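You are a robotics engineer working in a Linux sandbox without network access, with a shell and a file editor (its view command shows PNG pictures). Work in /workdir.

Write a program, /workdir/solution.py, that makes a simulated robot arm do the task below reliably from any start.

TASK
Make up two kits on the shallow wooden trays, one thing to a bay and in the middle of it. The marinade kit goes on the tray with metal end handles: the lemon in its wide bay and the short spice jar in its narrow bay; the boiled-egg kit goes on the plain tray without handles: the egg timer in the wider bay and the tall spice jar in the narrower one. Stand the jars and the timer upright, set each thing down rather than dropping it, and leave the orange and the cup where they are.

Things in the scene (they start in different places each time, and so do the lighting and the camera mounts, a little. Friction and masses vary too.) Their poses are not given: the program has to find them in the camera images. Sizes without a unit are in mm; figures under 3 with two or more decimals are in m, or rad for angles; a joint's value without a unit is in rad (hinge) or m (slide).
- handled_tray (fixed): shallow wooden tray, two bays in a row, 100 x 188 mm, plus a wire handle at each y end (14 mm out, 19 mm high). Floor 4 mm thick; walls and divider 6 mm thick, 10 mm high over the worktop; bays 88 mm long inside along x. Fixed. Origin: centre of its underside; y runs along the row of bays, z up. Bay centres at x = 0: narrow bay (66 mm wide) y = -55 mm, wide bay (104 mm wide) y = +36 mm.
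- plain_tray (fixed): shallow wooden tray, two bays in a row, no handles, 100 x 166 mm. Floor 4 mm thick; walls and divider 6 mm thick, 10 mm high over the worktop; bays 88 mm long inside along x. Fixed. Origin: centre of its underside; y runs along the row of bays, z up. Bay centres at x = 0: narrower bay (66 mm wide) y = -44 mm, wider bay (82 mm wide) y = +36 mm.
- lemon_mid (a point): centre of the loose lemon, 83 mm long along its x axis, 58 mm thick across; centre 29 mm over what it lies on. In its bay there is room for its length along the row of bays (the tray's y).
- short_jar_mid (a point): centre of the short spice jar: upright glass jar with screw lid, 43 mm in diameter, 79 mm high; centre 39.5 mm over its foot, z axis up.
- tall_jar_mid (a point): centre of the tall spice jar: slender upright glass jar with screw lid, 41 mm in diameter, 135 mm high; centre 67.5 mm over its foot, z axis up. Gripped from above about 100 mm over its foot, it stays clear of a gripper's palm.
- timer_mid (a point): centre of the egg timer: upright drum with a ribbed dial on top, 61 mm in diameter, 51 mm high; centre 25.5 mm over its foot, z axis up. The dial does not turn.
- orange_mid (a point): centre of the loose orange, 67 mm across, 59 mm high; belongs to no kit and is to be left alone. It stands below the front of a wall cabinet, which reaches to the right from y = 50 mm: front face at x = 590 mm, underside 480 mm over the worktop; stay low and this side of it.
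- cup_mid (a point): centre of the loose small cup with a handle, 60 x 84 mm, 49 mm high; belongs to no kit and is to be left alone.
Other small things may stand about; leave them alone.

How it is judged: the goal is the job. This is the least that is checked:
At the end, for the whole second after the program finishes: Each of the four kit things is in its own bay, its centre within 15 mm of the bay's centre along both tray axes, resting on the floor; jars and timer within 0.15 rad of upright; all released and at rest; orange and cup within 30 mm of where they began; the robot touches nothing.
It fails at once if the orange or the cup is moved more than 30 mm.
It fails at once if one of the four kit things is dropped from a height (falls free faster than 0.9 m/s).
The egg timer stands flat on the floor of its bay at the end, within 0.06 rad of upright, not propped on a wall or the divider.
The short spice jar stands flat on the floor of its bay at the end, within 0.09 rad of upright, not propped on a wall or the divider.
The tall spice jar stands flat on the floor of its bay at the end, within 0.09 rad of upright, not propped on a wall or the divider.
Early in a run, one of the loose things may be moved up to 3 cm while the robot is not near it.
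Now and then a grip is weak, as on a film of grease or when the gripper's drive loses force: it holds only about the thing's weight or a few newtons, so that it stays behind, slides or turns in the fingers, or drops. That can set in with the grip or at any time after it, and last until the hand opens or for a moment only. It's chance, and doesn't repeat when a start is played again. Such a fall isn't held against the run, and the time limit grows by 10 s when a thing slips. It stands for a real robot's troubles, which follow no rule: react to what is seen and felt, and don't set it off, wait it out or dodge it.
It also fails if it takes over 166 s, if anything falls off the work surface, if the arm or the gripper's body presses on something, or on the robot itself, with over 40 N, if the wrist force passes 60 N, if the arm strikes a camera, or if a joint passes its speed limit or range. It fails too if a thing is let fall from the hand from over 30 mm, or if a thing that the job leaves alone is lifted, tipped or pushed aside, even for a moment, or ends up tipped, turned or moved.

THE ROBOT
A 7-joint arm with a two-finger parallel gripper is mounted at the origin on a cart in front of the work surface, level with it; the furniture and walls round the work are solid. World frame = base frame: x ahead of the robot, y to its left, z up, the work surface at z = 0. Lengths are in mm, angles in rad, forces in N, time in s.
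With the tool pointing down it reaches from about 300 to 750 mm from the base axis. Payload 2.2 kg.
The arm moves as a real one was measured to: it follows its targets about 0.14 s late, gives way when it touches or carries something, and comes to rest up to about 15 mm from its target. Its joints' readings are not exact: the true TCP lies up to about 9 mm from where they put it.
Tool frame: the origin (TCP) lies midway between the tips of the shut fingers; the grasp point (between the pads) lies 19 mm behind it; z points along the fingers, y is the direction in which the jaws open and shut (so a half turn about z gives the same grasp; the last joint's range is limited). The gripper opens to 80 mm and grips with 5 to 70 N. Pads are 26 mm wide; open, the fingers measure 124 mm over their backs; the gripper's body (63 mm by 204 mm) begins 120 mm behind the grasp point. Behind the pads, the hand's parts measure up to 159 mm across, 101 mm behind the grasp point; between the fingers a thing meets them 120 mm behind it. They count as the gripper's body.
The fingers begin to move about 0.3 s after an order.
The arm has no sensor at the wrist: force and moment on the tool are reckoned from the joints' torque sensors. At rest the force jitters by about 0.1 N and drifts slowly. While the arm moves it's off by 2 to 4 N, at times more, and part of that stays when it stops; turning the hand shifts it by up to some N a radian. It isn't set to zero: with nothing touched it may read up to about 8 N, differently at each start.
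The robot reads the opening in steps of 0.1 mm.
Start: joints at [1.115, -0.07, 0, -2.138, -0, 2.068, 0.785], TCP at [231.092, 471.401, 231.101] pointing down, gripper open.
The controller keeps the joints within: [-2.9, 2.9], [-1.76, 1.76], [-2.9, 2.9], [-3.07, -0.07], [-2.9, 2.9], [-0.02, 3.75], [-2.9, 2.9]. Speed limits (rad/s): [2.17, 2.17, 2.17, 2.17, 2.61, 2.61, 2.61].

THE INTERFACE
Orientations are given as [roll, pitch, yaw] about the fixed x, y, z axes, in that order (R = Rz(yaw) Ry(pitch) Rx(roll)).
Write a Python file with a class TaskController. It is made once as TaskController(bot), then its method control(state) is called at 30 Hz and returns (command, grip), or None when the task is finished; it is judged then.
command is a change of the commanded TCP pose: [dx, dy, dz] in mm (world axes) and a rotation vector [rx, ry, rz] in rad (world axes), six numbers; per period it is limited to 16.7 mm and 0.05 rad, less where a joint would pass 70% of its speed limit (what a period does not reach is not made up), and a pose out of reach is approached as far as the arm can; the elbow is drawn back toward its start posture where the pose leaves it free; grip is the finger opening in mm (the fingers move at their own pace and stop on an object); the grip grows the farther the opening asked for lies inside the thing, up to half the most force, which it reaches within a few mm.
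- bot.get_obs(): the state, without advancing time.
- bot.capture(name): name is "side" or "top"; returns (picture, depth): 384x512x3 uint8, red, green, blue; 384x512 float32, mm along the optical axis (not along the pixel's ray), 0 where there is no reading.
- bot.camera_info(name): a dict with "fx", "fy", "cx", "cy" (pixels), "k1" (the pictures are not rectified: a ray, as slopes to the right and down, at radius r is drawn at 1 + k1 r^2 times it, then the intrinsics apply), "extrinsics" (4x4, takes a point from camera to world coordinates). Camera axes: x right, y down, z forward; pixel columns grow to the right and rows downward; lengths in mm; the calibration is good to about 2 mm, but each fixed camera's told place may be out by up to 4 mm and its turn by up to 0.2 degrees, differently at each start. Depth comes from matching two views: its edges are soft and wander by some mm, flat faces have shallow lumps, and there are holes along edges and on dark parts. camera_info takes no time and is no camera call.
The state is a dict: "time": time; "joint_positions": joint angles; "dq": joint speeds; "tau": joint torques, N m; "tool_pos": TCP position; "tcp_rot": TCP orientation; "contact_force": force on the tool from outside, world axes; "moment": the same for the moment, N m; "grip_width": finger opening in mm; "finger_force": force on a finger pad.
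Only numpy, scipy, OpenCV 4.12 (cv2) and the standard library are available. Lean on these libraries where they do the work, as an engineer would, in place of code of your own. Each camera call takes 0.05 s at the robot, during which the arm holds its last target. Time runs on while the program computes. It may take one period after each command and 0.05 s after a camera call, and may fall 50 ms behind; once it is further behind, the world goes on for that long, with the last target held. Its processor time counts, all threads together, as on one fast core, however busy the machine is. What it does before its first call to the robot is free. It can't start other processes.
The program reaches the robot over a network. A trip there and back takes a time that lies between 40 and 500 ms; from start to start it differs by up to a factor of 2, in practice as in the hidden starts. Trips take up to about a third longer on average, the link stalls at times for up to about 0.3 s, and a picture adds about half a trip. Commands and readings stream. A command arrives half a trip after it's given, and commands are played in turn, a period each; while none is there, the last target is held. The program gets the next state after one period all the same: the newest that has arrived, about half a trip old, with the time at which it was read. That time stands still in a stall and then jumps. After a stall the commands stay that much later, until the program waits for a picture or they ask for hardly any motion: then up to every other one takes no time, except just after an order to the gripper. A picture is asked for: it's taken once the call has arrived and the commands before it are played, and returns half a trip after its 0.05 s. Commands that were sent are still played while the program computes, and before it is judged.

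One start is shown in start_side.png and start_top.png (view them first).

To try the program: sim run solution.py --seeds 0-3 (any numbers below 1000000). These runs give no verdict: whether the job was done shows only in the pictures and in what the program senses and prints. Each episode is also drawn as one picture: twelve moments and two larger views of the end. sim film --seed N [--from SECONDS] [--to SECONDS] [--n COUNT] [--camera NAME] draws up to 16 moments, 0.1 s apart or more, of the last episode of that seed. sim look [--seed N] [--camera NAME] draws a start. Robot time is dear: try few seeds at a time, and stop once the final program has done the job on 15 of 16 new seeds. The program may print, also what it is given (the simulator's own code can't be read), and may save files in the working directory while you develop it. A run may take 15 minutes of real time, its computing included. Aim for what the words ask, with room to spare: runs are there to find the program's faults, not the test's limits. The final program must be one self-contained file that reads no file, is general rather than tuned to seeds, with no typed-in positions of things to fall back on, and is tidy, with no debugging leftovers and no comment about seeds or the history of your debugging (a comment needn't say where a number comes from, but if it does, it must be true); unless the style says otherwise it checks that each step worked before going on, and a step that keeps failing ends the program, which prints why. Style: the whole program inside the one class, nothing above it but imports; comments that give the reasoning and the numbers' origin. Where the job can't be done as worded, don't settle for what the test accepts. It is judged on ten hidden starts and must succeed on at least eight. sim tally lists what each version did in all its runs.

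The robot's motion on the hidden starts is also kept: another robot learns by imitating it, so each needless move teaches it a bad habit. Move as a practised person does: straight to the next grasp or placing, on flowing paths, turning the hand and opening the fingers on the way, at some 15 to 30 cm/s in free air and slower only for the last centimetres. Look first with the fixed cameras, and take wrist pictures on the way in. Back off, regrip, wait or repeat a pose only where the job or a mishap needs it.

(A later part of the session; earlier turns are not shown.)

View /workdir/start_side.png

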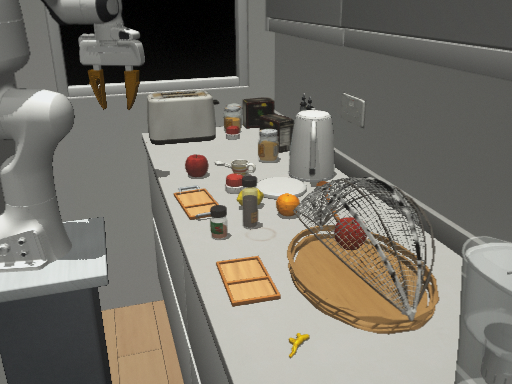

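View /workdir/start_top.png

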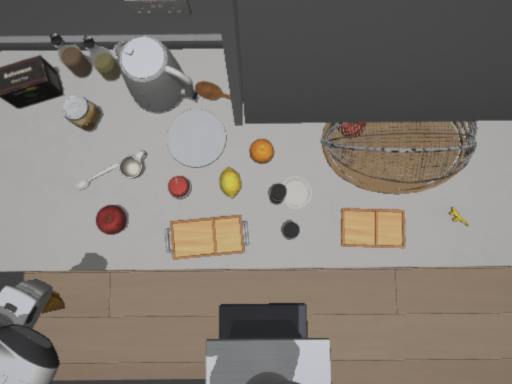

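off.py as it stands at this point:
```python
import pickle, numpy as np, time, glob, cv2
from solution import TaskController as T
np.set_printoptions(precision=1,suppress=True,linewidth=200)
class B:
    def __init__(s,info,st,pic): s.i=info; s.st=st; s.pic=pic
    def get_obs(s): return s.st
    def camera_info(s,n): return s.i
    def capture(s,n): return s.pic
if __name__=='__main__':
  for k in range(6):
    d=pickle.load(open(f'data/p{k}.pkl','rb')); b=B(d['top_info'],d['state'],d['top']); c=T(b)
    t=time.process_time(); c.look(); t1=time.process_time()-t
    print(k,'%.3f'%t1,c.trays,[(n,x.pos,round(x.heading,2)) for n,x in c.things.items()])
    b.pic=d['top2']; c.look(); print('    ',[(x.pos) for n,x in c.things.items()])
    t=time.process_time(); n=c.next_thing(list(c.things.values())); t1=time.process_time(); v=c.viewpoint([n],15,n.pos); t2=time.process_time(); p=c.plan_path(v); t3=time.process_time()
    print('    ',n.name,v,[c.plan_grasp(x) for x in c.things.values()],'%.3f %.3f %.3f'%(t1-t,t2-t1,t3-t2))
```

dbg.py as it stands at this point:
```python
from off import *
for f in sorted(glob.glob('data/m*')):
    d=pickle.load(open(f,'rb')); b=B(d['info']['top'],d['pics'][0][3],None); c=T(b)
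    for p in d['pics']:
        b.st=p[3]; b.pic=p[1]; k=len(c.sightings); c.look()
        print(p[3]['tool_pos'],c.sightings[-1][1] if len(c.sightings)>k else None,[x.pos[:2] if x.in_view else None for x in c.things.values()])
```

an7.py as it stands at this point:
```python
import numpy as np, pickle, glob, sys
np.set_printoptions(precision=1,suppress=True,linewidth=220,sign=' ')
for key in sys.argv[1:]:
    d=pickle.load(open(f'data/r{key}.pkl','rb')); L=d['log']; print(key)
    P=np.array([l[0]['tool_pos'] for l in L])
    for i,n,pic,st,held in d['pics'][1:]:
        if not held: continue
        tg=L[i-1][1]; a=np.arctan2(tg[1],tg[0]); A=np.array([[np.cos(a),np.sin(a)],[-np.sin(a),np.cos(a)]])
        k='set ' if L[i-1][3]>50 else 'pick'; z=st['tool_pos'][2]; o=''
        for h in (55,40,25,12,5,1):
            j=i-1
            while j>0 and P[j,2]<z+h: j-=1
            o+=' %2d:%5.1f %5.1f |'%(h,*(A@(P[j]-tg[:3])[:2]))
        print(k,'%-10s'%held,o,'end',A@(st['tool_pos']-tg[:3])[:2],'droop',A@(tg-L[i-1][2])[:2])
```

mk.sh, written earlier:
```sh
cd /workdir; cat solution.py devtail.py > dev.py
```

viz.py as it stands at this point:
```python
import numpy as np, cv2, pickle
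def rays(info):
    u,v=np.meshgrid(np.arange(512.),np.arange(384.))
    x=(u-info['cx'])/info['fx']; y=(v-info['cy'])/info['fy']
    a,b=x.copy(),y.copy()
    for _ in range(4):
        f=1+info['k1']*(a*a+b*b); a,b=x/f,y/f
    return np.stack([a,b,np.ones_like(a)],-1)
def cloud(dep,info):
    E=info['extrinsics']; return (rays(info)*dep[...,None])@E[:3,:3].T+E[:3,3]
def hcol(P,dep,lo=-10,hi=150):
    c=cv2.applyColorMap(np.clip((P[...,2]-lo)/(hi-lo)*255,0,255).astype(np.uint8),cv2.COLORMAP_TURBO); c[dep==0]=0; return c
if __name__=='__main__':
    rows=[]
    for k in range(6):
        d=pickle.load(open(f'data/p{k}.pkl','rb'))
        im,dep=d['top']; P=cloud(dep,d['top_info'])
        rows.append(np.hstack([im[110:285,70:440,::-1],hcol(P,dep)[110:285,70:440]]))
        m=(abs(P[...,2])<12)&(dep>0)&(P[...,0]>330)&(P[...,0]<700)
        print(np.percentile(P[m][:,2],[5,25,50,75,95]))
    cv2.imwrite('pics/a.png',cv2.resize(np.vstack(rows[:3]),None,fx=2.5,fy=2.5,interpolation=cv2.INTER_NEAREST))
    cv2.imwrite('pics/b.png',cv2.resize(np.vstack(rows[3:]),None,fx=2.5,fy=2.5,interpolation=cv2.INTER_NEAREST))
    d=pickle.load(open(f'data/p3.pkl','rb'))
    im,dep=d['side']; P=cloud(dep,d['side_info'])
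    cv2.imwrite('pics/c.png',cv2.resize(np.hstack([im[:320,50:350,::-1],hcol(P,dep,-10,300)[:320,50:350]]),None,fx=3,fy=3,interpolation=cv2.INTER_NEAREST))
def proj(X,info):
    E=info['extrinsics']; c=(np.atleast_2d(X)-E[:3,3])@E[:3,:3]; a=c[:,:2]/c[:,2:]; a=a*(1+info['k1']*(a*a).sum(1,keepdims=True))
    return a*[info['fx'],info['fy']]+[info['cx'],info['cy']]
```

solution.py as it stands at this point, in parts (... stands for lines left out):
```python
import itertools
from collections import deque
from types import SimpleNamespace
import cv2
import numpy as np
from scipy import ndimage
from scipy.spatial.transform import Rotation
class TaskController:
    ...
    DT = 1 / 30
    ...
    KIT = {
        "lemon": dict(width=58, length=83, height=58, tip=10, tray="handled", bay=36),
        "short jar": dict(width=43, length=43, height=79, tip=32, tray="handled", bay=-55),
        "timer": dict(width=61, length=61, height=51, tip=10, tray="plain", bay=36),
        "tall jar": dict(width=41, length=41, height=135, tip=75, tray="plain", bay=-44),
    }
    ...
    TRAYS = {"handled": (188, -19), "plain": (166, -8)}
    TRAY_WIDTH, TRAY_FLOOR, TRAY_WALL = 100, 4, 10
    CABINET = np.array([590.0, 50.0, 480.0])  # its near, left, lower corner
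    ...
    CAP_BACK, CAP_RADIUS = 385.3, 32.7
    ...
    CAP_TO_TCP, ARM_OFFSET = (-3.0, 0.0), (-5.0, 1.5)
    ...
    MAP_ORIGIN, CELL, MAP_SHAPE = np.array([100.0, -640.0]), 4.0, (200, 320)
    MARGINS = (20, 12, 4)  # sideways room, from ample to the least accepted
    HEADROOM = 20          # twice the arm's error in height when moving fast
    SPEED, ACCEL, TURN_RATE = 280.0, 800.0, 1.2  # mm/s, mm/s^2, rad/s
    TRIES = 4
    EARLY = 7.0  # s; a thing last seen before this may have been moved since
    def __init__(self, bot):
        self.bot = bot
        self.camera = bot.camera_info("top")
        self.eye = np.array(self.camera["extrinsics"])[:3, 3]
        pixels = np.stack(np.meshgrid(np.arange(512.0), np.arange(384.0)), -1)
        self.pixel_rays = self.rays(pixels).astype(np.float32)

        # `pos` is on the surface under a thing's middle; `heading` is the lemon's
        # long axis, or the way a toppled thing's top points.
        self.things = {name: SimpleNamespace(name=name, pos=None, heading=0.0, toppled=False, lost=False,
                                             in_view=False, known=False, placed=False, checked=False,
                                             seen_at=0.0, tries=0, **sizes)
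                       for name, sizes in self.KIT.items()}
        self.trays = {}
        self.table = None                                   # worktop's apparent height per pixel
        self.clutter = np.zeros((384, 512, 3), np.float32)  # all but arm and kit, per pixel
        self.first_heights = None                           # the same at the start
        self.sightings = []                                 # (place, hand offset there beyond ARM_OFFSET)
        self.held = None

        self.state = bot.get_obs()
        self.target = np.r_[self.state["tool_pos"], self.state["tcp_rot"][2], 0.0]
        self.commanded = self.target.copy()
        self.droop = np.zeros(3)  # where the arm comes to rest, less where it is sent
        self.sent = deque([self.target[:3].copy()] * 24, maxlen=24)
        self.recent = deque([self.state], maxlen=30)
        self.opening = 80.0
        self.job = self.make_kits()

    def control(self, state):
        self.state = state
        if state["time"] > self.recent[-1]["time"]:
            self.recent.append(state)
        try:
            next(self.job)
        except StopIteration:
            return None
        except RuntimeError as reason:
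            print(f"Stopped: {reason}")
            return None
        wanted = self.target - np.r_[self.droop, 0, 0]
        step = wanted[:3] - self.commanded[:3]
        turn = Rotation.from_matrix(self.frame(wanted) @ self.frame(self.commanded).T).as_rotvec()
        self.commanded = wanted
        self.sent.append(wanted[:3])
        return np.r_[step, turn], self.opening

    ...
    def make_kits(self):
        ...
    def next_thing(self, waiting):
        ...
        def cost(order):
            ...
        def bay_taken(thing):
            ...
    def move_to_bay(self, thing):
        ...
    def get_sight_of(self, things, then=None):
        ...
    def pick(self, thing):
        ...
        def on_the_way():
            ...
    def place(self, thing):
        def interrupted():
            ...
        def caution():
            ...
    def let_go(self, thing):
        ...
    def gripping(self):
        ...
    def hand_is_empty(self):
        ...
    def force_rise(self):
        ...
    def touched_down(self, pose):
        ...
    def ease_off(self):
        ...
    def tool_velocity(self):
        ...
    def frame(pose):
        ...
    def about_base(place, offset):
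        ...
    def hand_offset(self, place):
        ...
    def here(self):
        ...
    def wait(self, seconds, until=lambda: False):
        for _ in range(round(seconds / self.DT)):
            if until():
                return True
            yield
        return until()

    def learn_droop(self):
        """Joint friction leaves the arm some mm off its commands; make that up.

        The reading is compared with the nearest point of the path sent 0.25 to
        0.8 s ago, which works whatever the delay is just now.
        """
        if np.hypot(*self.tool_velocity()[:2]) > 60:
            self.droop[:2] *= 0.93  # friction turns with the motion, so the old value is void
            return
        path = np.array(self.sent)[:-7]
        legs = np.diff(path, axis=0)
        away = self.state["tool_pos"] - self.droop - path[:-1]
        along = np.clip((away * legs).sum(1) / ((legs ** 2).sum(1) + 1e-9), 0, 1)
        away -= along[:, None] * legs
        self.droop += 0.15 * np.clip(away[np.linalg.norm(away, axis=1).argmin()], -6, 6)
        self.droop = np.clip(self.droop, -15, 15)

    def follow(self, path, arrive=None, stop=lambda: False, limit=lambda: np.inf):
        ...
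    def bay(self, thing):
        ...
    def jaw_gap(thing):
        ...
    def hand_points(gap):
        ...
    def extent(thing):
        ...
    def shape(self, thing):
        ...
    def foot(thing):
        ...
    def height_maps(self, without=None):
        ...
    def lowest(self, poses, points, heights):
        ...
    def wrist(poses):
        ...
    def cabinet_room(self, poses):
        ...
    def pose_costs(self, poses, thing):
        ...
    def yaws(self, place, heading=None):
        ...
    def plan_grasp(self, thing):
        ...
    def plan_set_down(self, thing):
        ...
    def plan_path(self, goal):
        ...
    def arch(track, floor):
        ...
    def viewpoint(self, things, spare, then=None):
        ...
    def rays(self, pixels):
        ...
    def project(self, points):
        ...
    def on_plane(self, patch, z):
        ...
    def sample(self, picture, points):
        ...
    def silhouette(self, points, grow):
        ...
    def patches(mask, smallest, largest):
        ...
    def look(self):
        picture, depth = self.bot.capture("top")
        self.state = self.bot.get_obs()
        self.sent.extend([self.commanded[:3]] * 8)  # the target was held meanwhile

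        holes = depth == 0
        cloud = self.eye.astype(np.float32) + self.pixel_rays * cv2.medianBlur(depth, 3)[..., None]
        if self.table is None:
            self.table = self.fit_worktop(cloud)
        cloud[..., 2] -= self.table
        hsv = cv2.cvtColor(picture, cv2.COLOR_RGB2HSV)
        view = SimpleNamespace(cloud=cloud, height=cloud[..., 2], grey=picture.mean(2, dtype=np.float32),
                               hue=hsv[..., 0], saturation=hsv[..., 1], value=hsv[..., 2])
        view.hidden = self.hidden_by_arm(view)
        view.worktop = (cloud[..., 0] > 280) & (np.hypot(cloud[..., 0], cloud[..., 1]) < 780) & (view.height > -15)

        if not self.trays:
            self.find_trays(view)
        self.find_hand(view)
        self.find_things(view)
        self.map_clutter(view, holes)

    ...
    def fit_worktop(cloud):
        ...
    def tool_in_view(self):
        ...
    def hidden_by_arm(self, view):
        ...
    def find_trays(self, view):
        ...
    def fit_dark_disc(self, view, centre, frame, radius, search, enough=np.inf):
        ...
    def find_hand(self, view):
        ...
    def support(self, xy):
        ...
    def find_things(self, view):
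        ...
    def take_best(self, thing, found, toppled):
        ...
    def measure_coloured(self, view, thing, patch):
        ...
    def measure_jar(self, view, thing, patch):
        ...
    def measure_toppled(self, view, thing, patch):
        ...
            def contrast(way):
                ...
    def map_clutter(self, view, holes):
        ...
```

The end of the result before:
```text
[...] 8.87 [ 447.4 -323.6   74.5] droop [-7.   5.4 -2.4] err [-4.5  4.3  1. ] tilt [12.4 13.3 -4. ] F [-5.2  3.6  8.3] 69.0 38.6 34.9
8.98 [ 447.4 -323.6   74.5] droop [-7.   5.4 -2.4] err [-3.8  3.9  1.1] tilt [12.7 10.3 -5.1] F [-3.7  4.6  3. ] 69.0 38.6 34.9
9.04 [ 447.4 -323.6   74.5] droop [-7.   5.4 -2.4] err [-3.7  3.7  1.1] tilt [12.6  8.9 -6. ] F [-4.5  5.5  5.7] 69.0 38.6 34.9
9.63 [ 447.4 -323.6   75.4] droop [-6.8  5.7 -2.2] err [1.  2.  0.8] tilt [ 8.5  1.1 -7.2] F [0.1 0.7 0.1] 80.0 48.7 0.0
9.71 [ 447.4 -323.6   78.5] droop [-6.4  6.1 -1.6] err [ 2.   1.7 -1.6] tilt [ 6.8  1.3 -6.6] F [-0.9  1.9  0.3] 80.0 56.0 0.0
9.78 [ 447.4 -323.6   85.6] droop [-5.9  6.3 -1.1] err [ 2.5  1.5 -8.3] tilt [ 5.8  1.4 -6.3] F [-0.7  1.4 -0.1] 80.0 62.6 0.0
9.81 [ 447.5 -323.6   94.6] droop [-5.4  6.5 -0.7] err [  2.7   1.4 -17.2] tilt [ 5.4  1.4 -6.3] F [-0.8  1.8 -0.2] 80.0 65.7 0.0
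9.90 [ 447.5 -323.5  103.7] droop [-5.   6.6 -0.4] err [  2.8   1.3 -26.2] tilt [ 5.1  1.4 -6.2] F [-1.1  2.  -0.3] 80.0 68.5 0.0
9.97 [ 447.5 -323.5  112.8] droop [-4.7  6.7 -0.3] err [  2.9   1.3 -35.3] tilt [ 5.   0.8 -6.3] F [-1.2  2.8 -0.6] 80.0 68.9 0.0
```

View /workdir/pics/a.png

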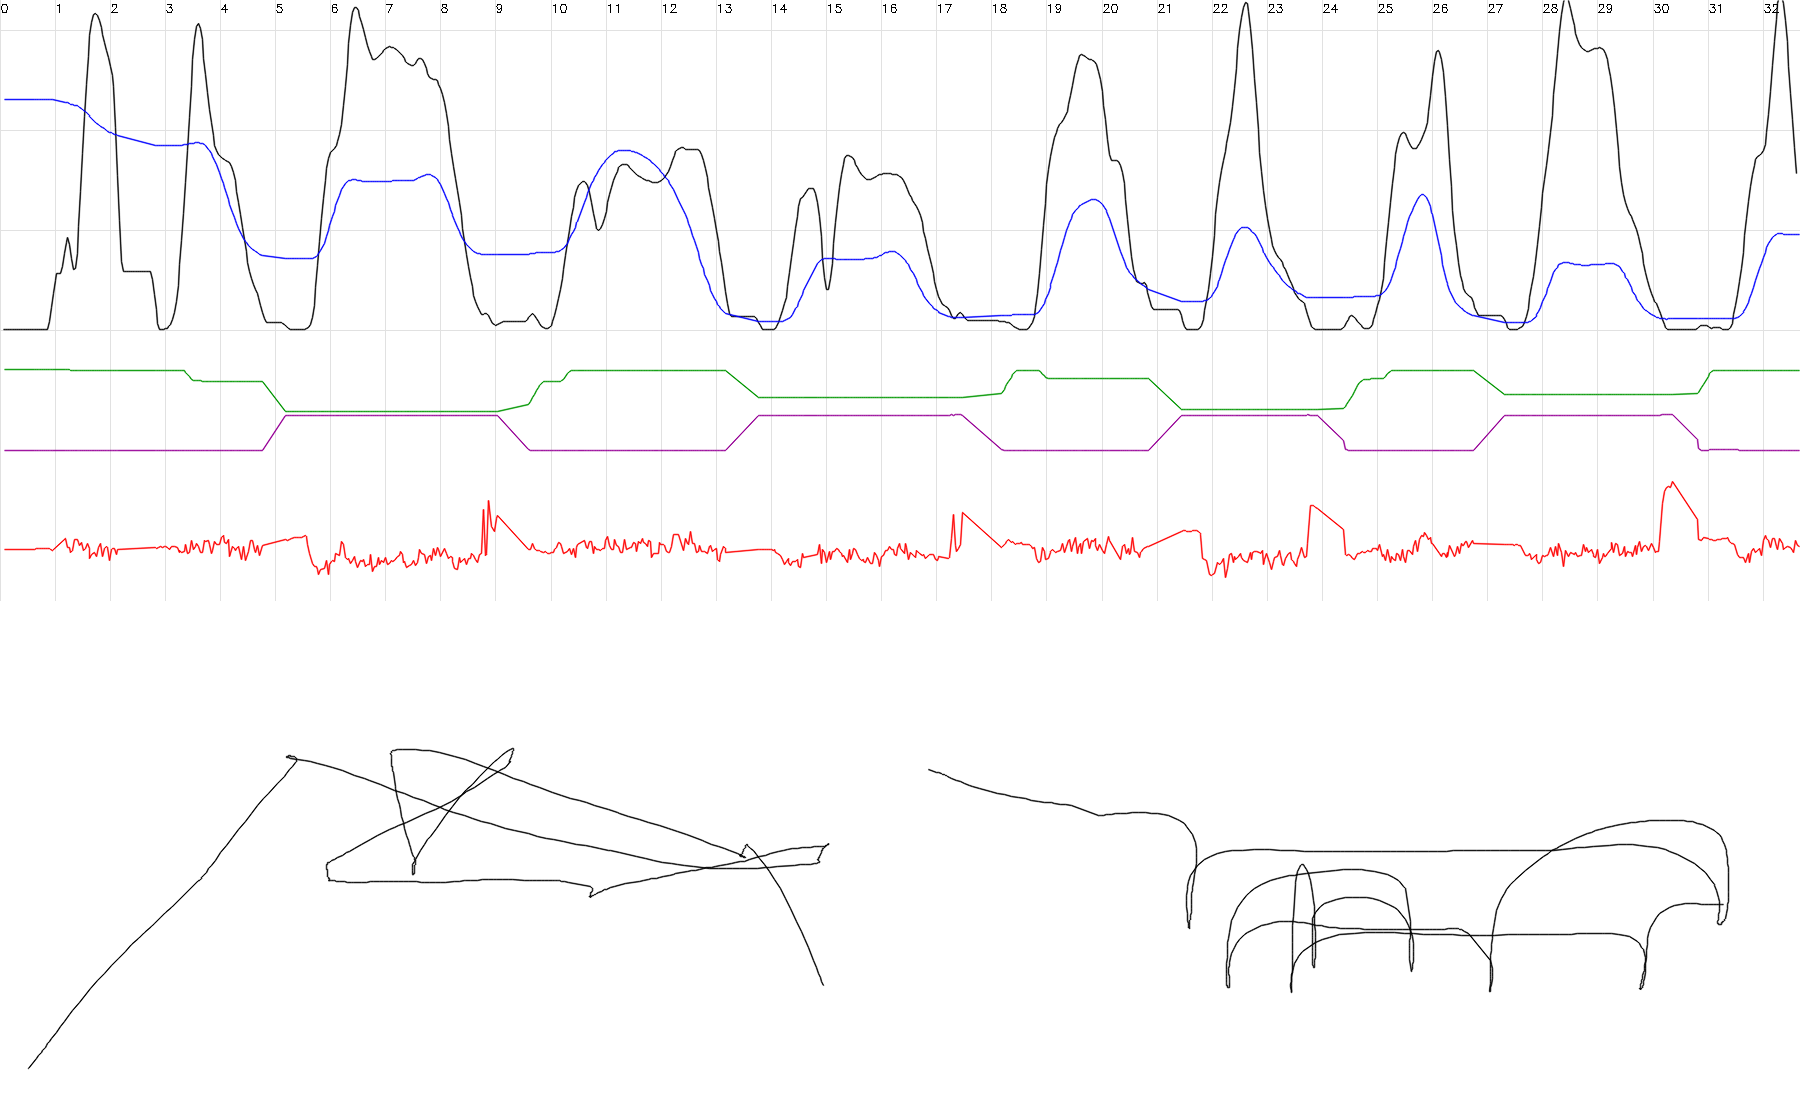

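```bash
cd /workdir; cat > fit.py <<'E'
import numpy as np, pickle, glob, itertools
np.set_printoptions(precision=2,suppress=True,linewidth=200)
runs=[]
for f in sorted(glob.glob('data/r*')):
    L=pickle.load(open(f,'rb'))['log']
    C=np.array([l[2][:3] for l in L]); T=np.array([l[1][:3] for l in L]); P=np.array([l[0]['tool_pos'] for l in L]); t=np.array([l[0]['time'] for l in L]); F=np.array([l[0]['contact_force'][2] for l in L])
    S=[]
    for i in range(30,len(L)):
        if t[i]-t[i-4]<.05 or t[i]-t[i-22]>1.0: continue
        v=(P[i]-P[i-4])/(t[i]-t[i-4])
        if np.hypot(*v[:2])>40 or v[2]>-15 or F[i]-np.median(F[i-25:i])>3: continue
        # descending: match by height
        w=np.arange(i-22,i-4); j=w[np.argmin(abs(C[w,2]-P[i,2]))]
        if np.linalg.norm(T[j,:2]-T[i,:2])>1.5: continue
        a=np.arctan2(C[j,1],C[j,0]); A=np.array([[np.cos(a),np.sin(a)],[-np.sin(a),np.cos(a)]])
        S.append((j,*(A@(P[i]-C[j])[:2])))
    runs.append((C,np.array(S)))
def play(x,w):
    s=0;o=[0]
    for d in np.diff(x): s=np.clip(s+d/w,-1,1); o.append(s)
    return np.array(o)
res=[]
for z0,wD,wA in itertools.product((-40,-10,21,50),(2,4,6,9,13),(2,4,8)):
    X=[];Y=[]
    for C,S in runs:
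        r=np.hypot(C[:,0],C[:,1]); j=S[:,0].astype(int)
        X.append(np.c_[np.ones(len(C)),play(np.hypot(r-88,C[:,2]-z0),wD),play(np.arctan2(C[:,1],C[:,0])*500,wA)][j]); Y.append(S[:,1:])
    X=np.vstack(X);Y=np.vstack(Y); c=np.linalg.lstsq(X,Y,rcond=None)[0]; res.append((np.std(Y-X@c,0),z0,wD,wA,c.T))
print(len(Y),Y.mean(0),Y.std(0))
for k in(0,1):
    for r in sorted(res,key=lambda r:r[0][k])[:5]: print(r[:4],r[4][k])
E
python3 fit.py
```

```text
956 [-4.97  0.02] [3.   2.05]
(array([1.55, 2.03]), -10, 6, 8) [-6.39 -3.59  0.25]
(array([1.55, 2.03]), -10, 6, 4) [-6.39 -3.58  0.24]
(array([1.55, 2.03]), 21, 4, 4) [-5.71 -3.15  0.21]
(array([1.55, 2.03]), 21, 4, 2) [-5.72 -3.15  0.21]
(array([1.55, 2.03]), 21, 4, 8) [-5.71 -3.16  0.2 ]
(array([1.78, 2.02]), 21, 9, 8) [-0.12 -0.41 -0.37]
(array([2.06, 2.02]), -10, 13, 8) [-0.17 -0.43 -0.38]
(array([1.79, 2.02]), 21, 9, 2) [-0.1  -0.42 -0.38]
(array([1.56, 2.02]), 21, 6, 8) [-0.12 -0.38 -0.33]
(array([1.97, 2.02]), 50, 9, 8) [-0.03 -0.39 -0.39]
```

```bash
cd /workdir; cat > ed.py <<'E'
class Ed:
    def __init__(s,f='solution.py'): s.f=f; s.s=open(f).read()
    def rep(s,a,b):
        assert s.s.count(a)==1,(s.s.count(a),a)
        s.s=s.s.replace(a,b)
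    def between(s,a,b,new):
        assert s.s.count(a)==1 and s.s.count(b)==1,(a,b)
        i=s.s.index(a); j=s.s.index(b); s.s=s.s[:i]+new+s.s[j:]
    def save(s): open(s.f,'w').write(s.s)
E
python3 - <<'E'
from ed import Ed
e=Ed()
e.rep('''        self.droop = np.zeros(3)  # where the arm comes to rest, less where it is sent
''','''        self.last_target = self.target.copy()
        self.stretching = self.sinking = self.shortfall = 0.0
        self.droop = np.zeros(3)  # where the arm is found to go, less where it is sent
''')
e.between('        wanted = self.target - np.r_[self.droop, 0, 0]','        step = wanted','''        self.sent.append(self.target[:3] - self.droop)
        wanted = np.r_[self.sent[-1] + self.friction_allowance(), self.target[3:]]
''')
e.rep("        self.sent.append(wanted[:3])\n","")
e.rep("self.sent.extend([self.commanded[:3]] * 8)","self.sent.extend([self.sent[-1]] * 8)")
e.rep('''    def learn_droop(self):
        """Joint friction leaves the arm some mm off its commands; make that up.
''','''    def friction_allowance(self):
        """Joint friction makes the hand fall short of its reach, so it is sent farther out.

        Fitted to logged descents: 5.7 mm, and 3.2 mm more or less according as
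        the elbow last stretched or bent.
        """
        def shoulder_to_wrist(pose):
            return np.hypot(np.hypot(*pose[:2]) - 88, pose[2] - 21)

        stretch = shoulder_to_wrist(self.target) - shoulder_to_wrist(self.last_target)
        self.stretching = np.clip(self.stretching + stretch / 4, -1, 1)
        self.sinking = np.clip(self.sinking + (self.last_target[2] - self.target[2]) / 25, 0, 1)
        self.last_target = self.target.copy()
        self.shortfall += 0.4 * (5.7 * self.sinking + 3.2 * self.stretching - self.shortfall)
        return self.about_base(self.target, (self.shortfall, 0))

    def learn_droop(self):
        """Makes up for the few mm that the arm is still off its commands.
''')
e.rep("self.droop += 0.15 *","self.droop += 0.12 *")
e.save()
E
cat > droptail.py <<'E'

_Dev = TaskController
class TaskController(_Dev):
    DROP = __DROP__
    def control(s, st):
        r=super().control(st)
        if r is None: return r
        if not hasattr(s,'dn'): s.dn={}
        t=s.held
        if t and t.name in s.DROP and hasattr(t,'grasp') and t.tries==1:
            n=s.dn.get(t.name,0)
            if n or np.linalg.norm(s.target[:3]-t.grasp[:3])>s.DROP[t.name]:
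                s.dn[t.name]=n+1
                if n==0: s.p('INDUCED DROP',t.name)
                if n<5: return r[0], t.width+8
        return r
E
mkdir -p old; mv data/r* old/
sh mk.sh; (cat dev.py; sed 's/__DROP__/{"tall jar":5,"short jar":5}/' droptail.py) > drop.py; sim run drop.py --seeds 7-8
```

```text
seed 7: ran (45.23 s, 0.4 s of it while the program computed)
  peaks (forces smoothed over 0.04 s; joint_speed as a share of its limit): {'wrist_N': 15.44, 'joint_speed': 0.71}
  printed:
    0.4 look off none dq0.00 le sh ti ta   lemon[554. 104.] short jar[430. -69.] timer[529. -19.] tall jar[541. 222.]
    3.1 look off [ 2.1 -1.4  2.6] sh ti ta  
    5.4 look off [1.8 1.  1.8] le ti ta   MOVED tall jar [22.8  7.8  0. ] toppled=False 0.00
    5.4 PICK short jar err [-0.4  1.4 -0.9] yaw 1.11 pitch 0.00 w 40.6 F 35
    5.5 INDUCED DROP short jar
    6.0 WEAK short jar 24.052311137347715 [429.9 -69.   38.7]
    The short jar slipped out of the fingers.
    7.9 look off [ 1.  -0.2  3.3] le sh ti ta   MOVED short jar [81.1 57.   0. ] toppled=True -0.95
    8.2 look off [3.2 2.4 1.7] le sh ti ta  
    11.2 look off [1.7 1.5 2.2] ta  
    11.2 PICK timer err [ 0.5 -0.6  1.4] yaw 1.11 pitch -0.07 w 55.3 F 35
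    14.2 SET timer err [-1.6 -1.3 -0.1] rise [-2.6 -0.5  4.7] yaw 1.11 -0.07 w 55.3
    14.9 look off [1.2 0.5 3. ] sh ta  
    17.9 look off [-0.3  1.8  1.4] le sh  
    17.9 PICK tall jar err [ 0.   1.1 -1.3] yaw 1.11 pitch 0.00 w 38.8 F 35
    18.0 INDUCED DROP tall jar
    18.5 WEAK tall jar 24.906383499037474 [567.7 230.1  81.4]
    The tall jar slipped out of the fingers.
    20.5 look off [2.4 0.1 3.9] le ti ta   MOVED tall jar [15.4 44.5  0. ] toppled=False 0.00
    20.8 look off [2.2 0.  3.1] le ti ta   MOVED tall jar [ 4.8 -3.8  0. ] toppled=False 0.00
    21.2 look off [2.2 0.1 2.6] le ti ta   MOVED tall jar [-7.5 -3.   0. ] toppled=False 0.00
    21.5 look off [2.2 0.1 2.7] le ti ta   MOVED tall jar [2.3 1.1 0. ] toppled=False 0.00
    21.9 look off [2.3 0.2 2.4] le ti ta   MOVED tall jar [ 0.4 -3.1  0. ] toppled=False 0.00
    22.3 look off [1.8 0.2 3. ] le ti ta  
    25.0 look off [0.1 1.8 1.3] le sh  
    25.0 PICK tall jar err [ 1.  -0.1  2.3] yaw 1.11 pitch 0.00 w 38.8 F 35
    27.6 SET tall jar err [-0.3  0.6  0.3] rise [-2.2 -0.3  4.7] yaw 1.11 0.00 w 38.7
    28.1 look off [1.2 0.6 2.5] sh  
    31.6 look off [1.1 2.1 0.4] sh  
    31.6 PICK lemon err [-0.9  0.4  0.3] yaw -0.21 pitch -0.07 w 52.6 F 35
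    34.6 SET lemon err [-1.6  1.7  0.7] rise [-1.2  0.3  5.4] yaw -1.65 -0.07 w 52.6
    35.0 look off [2.4 1.2 2. ] sh ti  
    38.3 look off none dq0.02 ti ta  
    38.3 PICK short jar err [2.8 1.2 0.1] yaw -1.03 pitch 0.60 w 40.4 F 35
    Stopped: the floor of the short jar's bay cannot be felt
    END 35930 [('lemon', [0.0, 0.0]), ('short jar', [96.1, 233.9]), ('timer', [-3.4, -0.4]), ('tall jar', [-1.8, -0.5])]
seed 8: ran (2.18 s, 0.53 s of it while the program computed)
  peaks (forces smoothed over 0.04 s; joint_speed as a share of its limit): {'wrist_N': 0.03, 'joint_speed': 0.0}
  printed:
    0.7 look off none dq0.00 le sh ti   lemon[428. -73.] short jar[519. -13.] timer[539. 215.]
    Stopped: the tall jar is not to be seen
    END 33197 [('lemon', [15.5, -268.3]), ('short jar', [99.3, -117.3]), ('timer', [104.6, 464.7])]
seed 7 drawn, picture: /workdir/pics/film_17_7.png
2 run
```

```bash
cd /workdir; cat > dbg.py <<'E'
from off import *
from viz import *
d=pickle.load(open('data/r33197.pkl','rb')); p=d['pics'][0]; b=B(d['info'],p[3],p[2])
class C(T):
    def measure_jar(s,view,t,patch):
        r=super().measure_jar(view,t,patch); print(t.name,len(patch[0]),np.median(view.cloud[patch],0),view.hidden[patch].sum(),r); return r
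    def fit_dark_disc(s,*a,**k):
        r=super().fit_dark_disc(*a,**k); print(r); return r
    def find_things(s,v): s.v=v; super().find_things(v)
c=C(b); c.look(); im,dep=p[2]; h=hcol(c.v.cloud,dep); im=im[...,::-1].copy(); h[c.v.hidden]//=2
cv2.imwrite('pics/b.png',cv2.resize(np.hstack([im[110:285,70:440],h[110:285,70:440]]),None,fx=2.5,fy=2.5,interpolation=0))
E
python3 dbg.py; sim film --seed 7 --from 37.5 --to 45 --n 12;  python3 tr.py 35930 38 45 6 | cut -c1-200; python3 an7.py 35930
```

View /workdir/pics/b.png

View /workdir/pics/film_17_7.png

```text
(array([519.4, -12.7,  79. ]), np.float64(0.9791666666666666))
short jar 161 [519.7 -12.6  77.4] 0 (np.float32(1.616333), array([519.4, -12.7]), 0.0)
tall jar 157 [544.9 101.1 134.2] 18 None
picture: /workdir/pics/part_0_7.png
38.41 [511.9 -88.   22.3] droop [-4.4  1.4 -0.1] err [  2.8   1.2 -11.1] tilt [-17.2  -5.7 -12.2] F [-3.3 -5.9 -0.7] 17.2 40.4 35.0
38.66 [506.3 -93.4  61.3] droop [ 1.3  0.9 -0.1] err [  8.4   6.6 -50.1] tilt [-17.   28.1  -2.2] F [-3.3 -6.1 -1.3] 17.2 40.4 35.0
38.86 [ 485.1 -115.5   92.6] droop [5.8 0.2 0.1] err [ 30.7  28.6 -79.5] tilt [-12.  169.9  41.7] F [-2.1 -5.7 -2.6] 17.2 40.4 35.0
39.05 [ 464.7 -139.9  108.7] droop [ 7.5 -0.9  0.2] err [ 53.5  45.8 -71.6] tilt [  3.9 302.9  97. ] F [-1.6 -5.3 -5. ] 17.2 40.4 35.0
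39.27 [ 447.4 -164.4  117.9] droop [ 5.9 -1.1  0.2] err [ 57.7  43.2 -37.9] tilt [  8.5 326.8 111.5] F [-2.3 -7.5 -3.4] 17.2 40.4 35.0
39.45 [ 433.4 -188.8  123.1] droop [ 4.8 -1.2  0.2] err [ 47.8  45.2 -19.6] tilt [  5.1 341.1 113.5] F [-2.5 -6.  -1.4] 17.2 40.4 35.0
39.67 [ 422.5 -213.2  125.4] droop [ 3.5 -1.2  0.2] err [ 32.9  45.1 -12.7] tilt [ -5.2 329.3 107. ] F [-1.4 -6.2 -1.4] 17.2 40.4 35.0
39.87 [ 414.9 -237.6  125.7] droop [0.4 0.2 0.2] err [ 24.2  47.  -10.4] tilt [-14.2 329.2 108.1] F [-4.7 -4.8 -0.3] 17.2 40.4 35.0
40.07 [ 410.4 -262.   125.1] droop [-2.2  1.7  0.2] err [16.7 48.3 -7.9] tilt [-18.9 327.9 110.5] F [-2.5 -5.6 -0.7] 17.2 40.4 35.0
40.23 [ 409.1 -286.4  123.8] droop [-2.6  2.   0.2] err [11.5 53.3 -5.9] tilt [-21.5 357.6 122.6] F [-3.1 -3.9 -0.9] 17.2 40.4 35.0
40.47 [ 410.9 -310.3  121.5] droop [-3.   2.4  0.2] err [ 2.3 47.4 -1.5] tilt [-21.7 314.9 114. ] F [-4.2 -3.3 -1.1] 17.2 40.4 35.0
40.65 [ 413.9 -326.7  117.2] droop [-3.7  3.   0.2] err [-6.  44.9  5.3] tilt [-12.7 282.3 100.8] F [-4.3 -3.2  0.2] 17.2 40.4 35.0
40.86 [ 415.2 -332.5  102.4] droop [-6.2  4.7 -1.5] err [-7.2 47.9 18. ] tilt [ -8.1 276.7  88.7] F [-3.8 -3.2 -0.5] 17.2 40.4 35.0
41.05 [ 415.1 -332.7   84.4] droop [-3.7  4.3 -1.8] err [-0.5 43.  37.6] tilt [  2.8 261.9  78.7] F [-5.3 -4.3 -0.9] 17.2 40.4 35.0
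41.26 [ 415.1 -332.8   66.4] droop [ 2.   6.4 -0.4] err [ 7.2 40.  56.3] tilt [ 29.8 256.1  65.4] F [-4.3 -3.7  1. ] 17.2 40.4 35.0
41.45 [ 415.  -332.9   52.5] droop [ 7.1 10.  -0. ] err [12.9 41.4 63.9] tilt [ 60.4 261.1  45.7] F [-3.2 -2.4  0.4] 17.2 40.4 35.0
41.62 [ 415.  -332.9   44.7] droop [ 7.7 14.  -1.5] err [ 8.6 42.6 56.8] tilt [ 65.2 263.6  41.4] F [-3.5 -2.6  0.6] 17.2 40.4 35.0
41.86 [ 415.  -332.9   39.1] droop [ 4.2 14.7 -1.1] err [-4.2 37.4 42.9] tilt [ 46.  248.9  46.8] F [-4.3 -2.6 -0.9] 17.2 40.4 35.0
42.07 [ 414.9 -332.9   36.6] droop [-0.  16.7  1.1] err [-8.7 30.7 37.7] tilt [ 36.8 232.   45.4] F [-4.1 -4.2 -0.4] 17.2 40.4 35.0
42.25 [ 414.9 -332.9   34.2] droop [-1.9 16.7  5.4] err [-10.2  27.7  34.3] tilt [ 32.6 229.4  41.3] F [-5.7 -3.7  1.6] 17.2 40.4 35.0
42.47 [ 414.9 -332.9   31.8] droop [-1.4 16.6  9.7] err [-8.4 25.5 32.2] tilt [ 29.6 228.2  39.7] F [-4.7 -3.8 -0.1] 17.2 40.4 35.0
42.67 [ 414.9 -332.9   29.4] droop [-1.6 16.6 13.7] err [-6.4 26.  27.7] tilt [ 30.  231.1  39. ] F [-4.3 -4.9  0.5] 17.2 40.4 35.0
42.87 [ 414.9 -332.9   27. ] droop [-3.  16.6 14.5] err [-5.4 27.1 23.1] tilt [ 31.4 232.3  39.9] F [-4.5 -4.4 -1. ] 17.2 40.4 35.0
43.06 [ 414.9 -332.9   24.6] droop [-4.7 16.6 14.9] err [-4.6 27.1 20.4] tilt [ 32.  229.4  39.6] F [-4.7 -3.2  3.3] 17.2 40.4 35.0
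43.27 [ 414.9 -332.9   22.2] droop [-5.2 16.6 15. ] err [-3.6 25.1 22.3] tilt [ 30.7 222.3  40. ] F [-7.7 -0.2  7.9] 17.2 40.4 34.9
43.36 [ 414.9 -332.9   19.8] droop [-4.9 16.6 15. ] err [-3.3 24.6 24.6] tilt [ 29.9 220.7  39.6] F [-9.4  0.1  9.3] 17.2 40.4 34.9
35930
pick short jar   55:  1.8   1.2 | 40:  3.3   1.3 | 25:  2.9   1.9 | 12:  1.7   1.7 |  5:  0.5   0.5 |  1:  0.0  -0.2 | end [ 0.  -0.9] droop [ 0.   1.4]
pick timer       55: -0.6  -0.8 | 40: -0.5  -1.0 | 25: -0.9  -1.4 | 12: -1.3  -1.5 |  5: -0.6  -1.5 |  1: -0.1  -1.5 | end [ 0.7 -1.4] droop [-7.7 -0.8]
set  timer       55:  1.5 -12.6 | 40: -0.4  -0.6 | 25: -1.0   2.6 | 12: -1.5   0.7 |  5: -2.2  -0.8 |  1: -2.1  -0.7 | end [-1.9 -0.7] droop [-2.5 -0.6]
pick tall jar    55:  0.8   1.5 | 40:  2.1   1.7 | 25:  2.8   2.0 | 12:  2.6   2.1 |  5:  1.8   1.3 |  1:  1.1   0.8 | end [ 1.4 -0.8] droop [-0.6  1.2]
pick tall jar    55:  0.8   0.2 | 40:  2.1   0.4 | 25:  2.6   0.4 | 12:  1.9   0.3 |  5:  1.0   0.1 |  1:  0.5   0.0 | end [ 0.9 -0.7] droop [-0.4  0.7]
set  tall jar    55:  5.9   2.0 | 40:  1.0   1.7 | 25: -0.8   1.6 | 12: -1.2   1.5 |  5: -0.5   1.3 |  1:  0.3   1.2 | end [ 0.7  0.9] droop [-1.6  2.2]
pick lemon       55: -0.8   4.1 | 40: -0.7   3.8 | 25: -0.8   3.6 | 12: -1.0   2.6 |  5: -0.8   1.2 |  1: -0.8   1.0 | end [-0.9 -0.1] droop [-6.1  3.3]
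set  lemon       55: -3.2  23.2 | 40: -0.8   0.1 | 25: -0.8  -3.2 | 12: -1.7  -1.5 |  5: -2.4   0.2 |  1: -2.3   1.0 | end [-2.   0.8] droop [-3.6 -0.6]
pick short jar   55: -0.5  -1.2 | 40:  1.0   0.3 | 25:  0.5   0.0 | 12: -0.4  -1.4 |  5:  0.1  -2.0 |  1:  1.3  -0.9 | end [ 2.5  1.6] droop [-7.4 -0.1]
```

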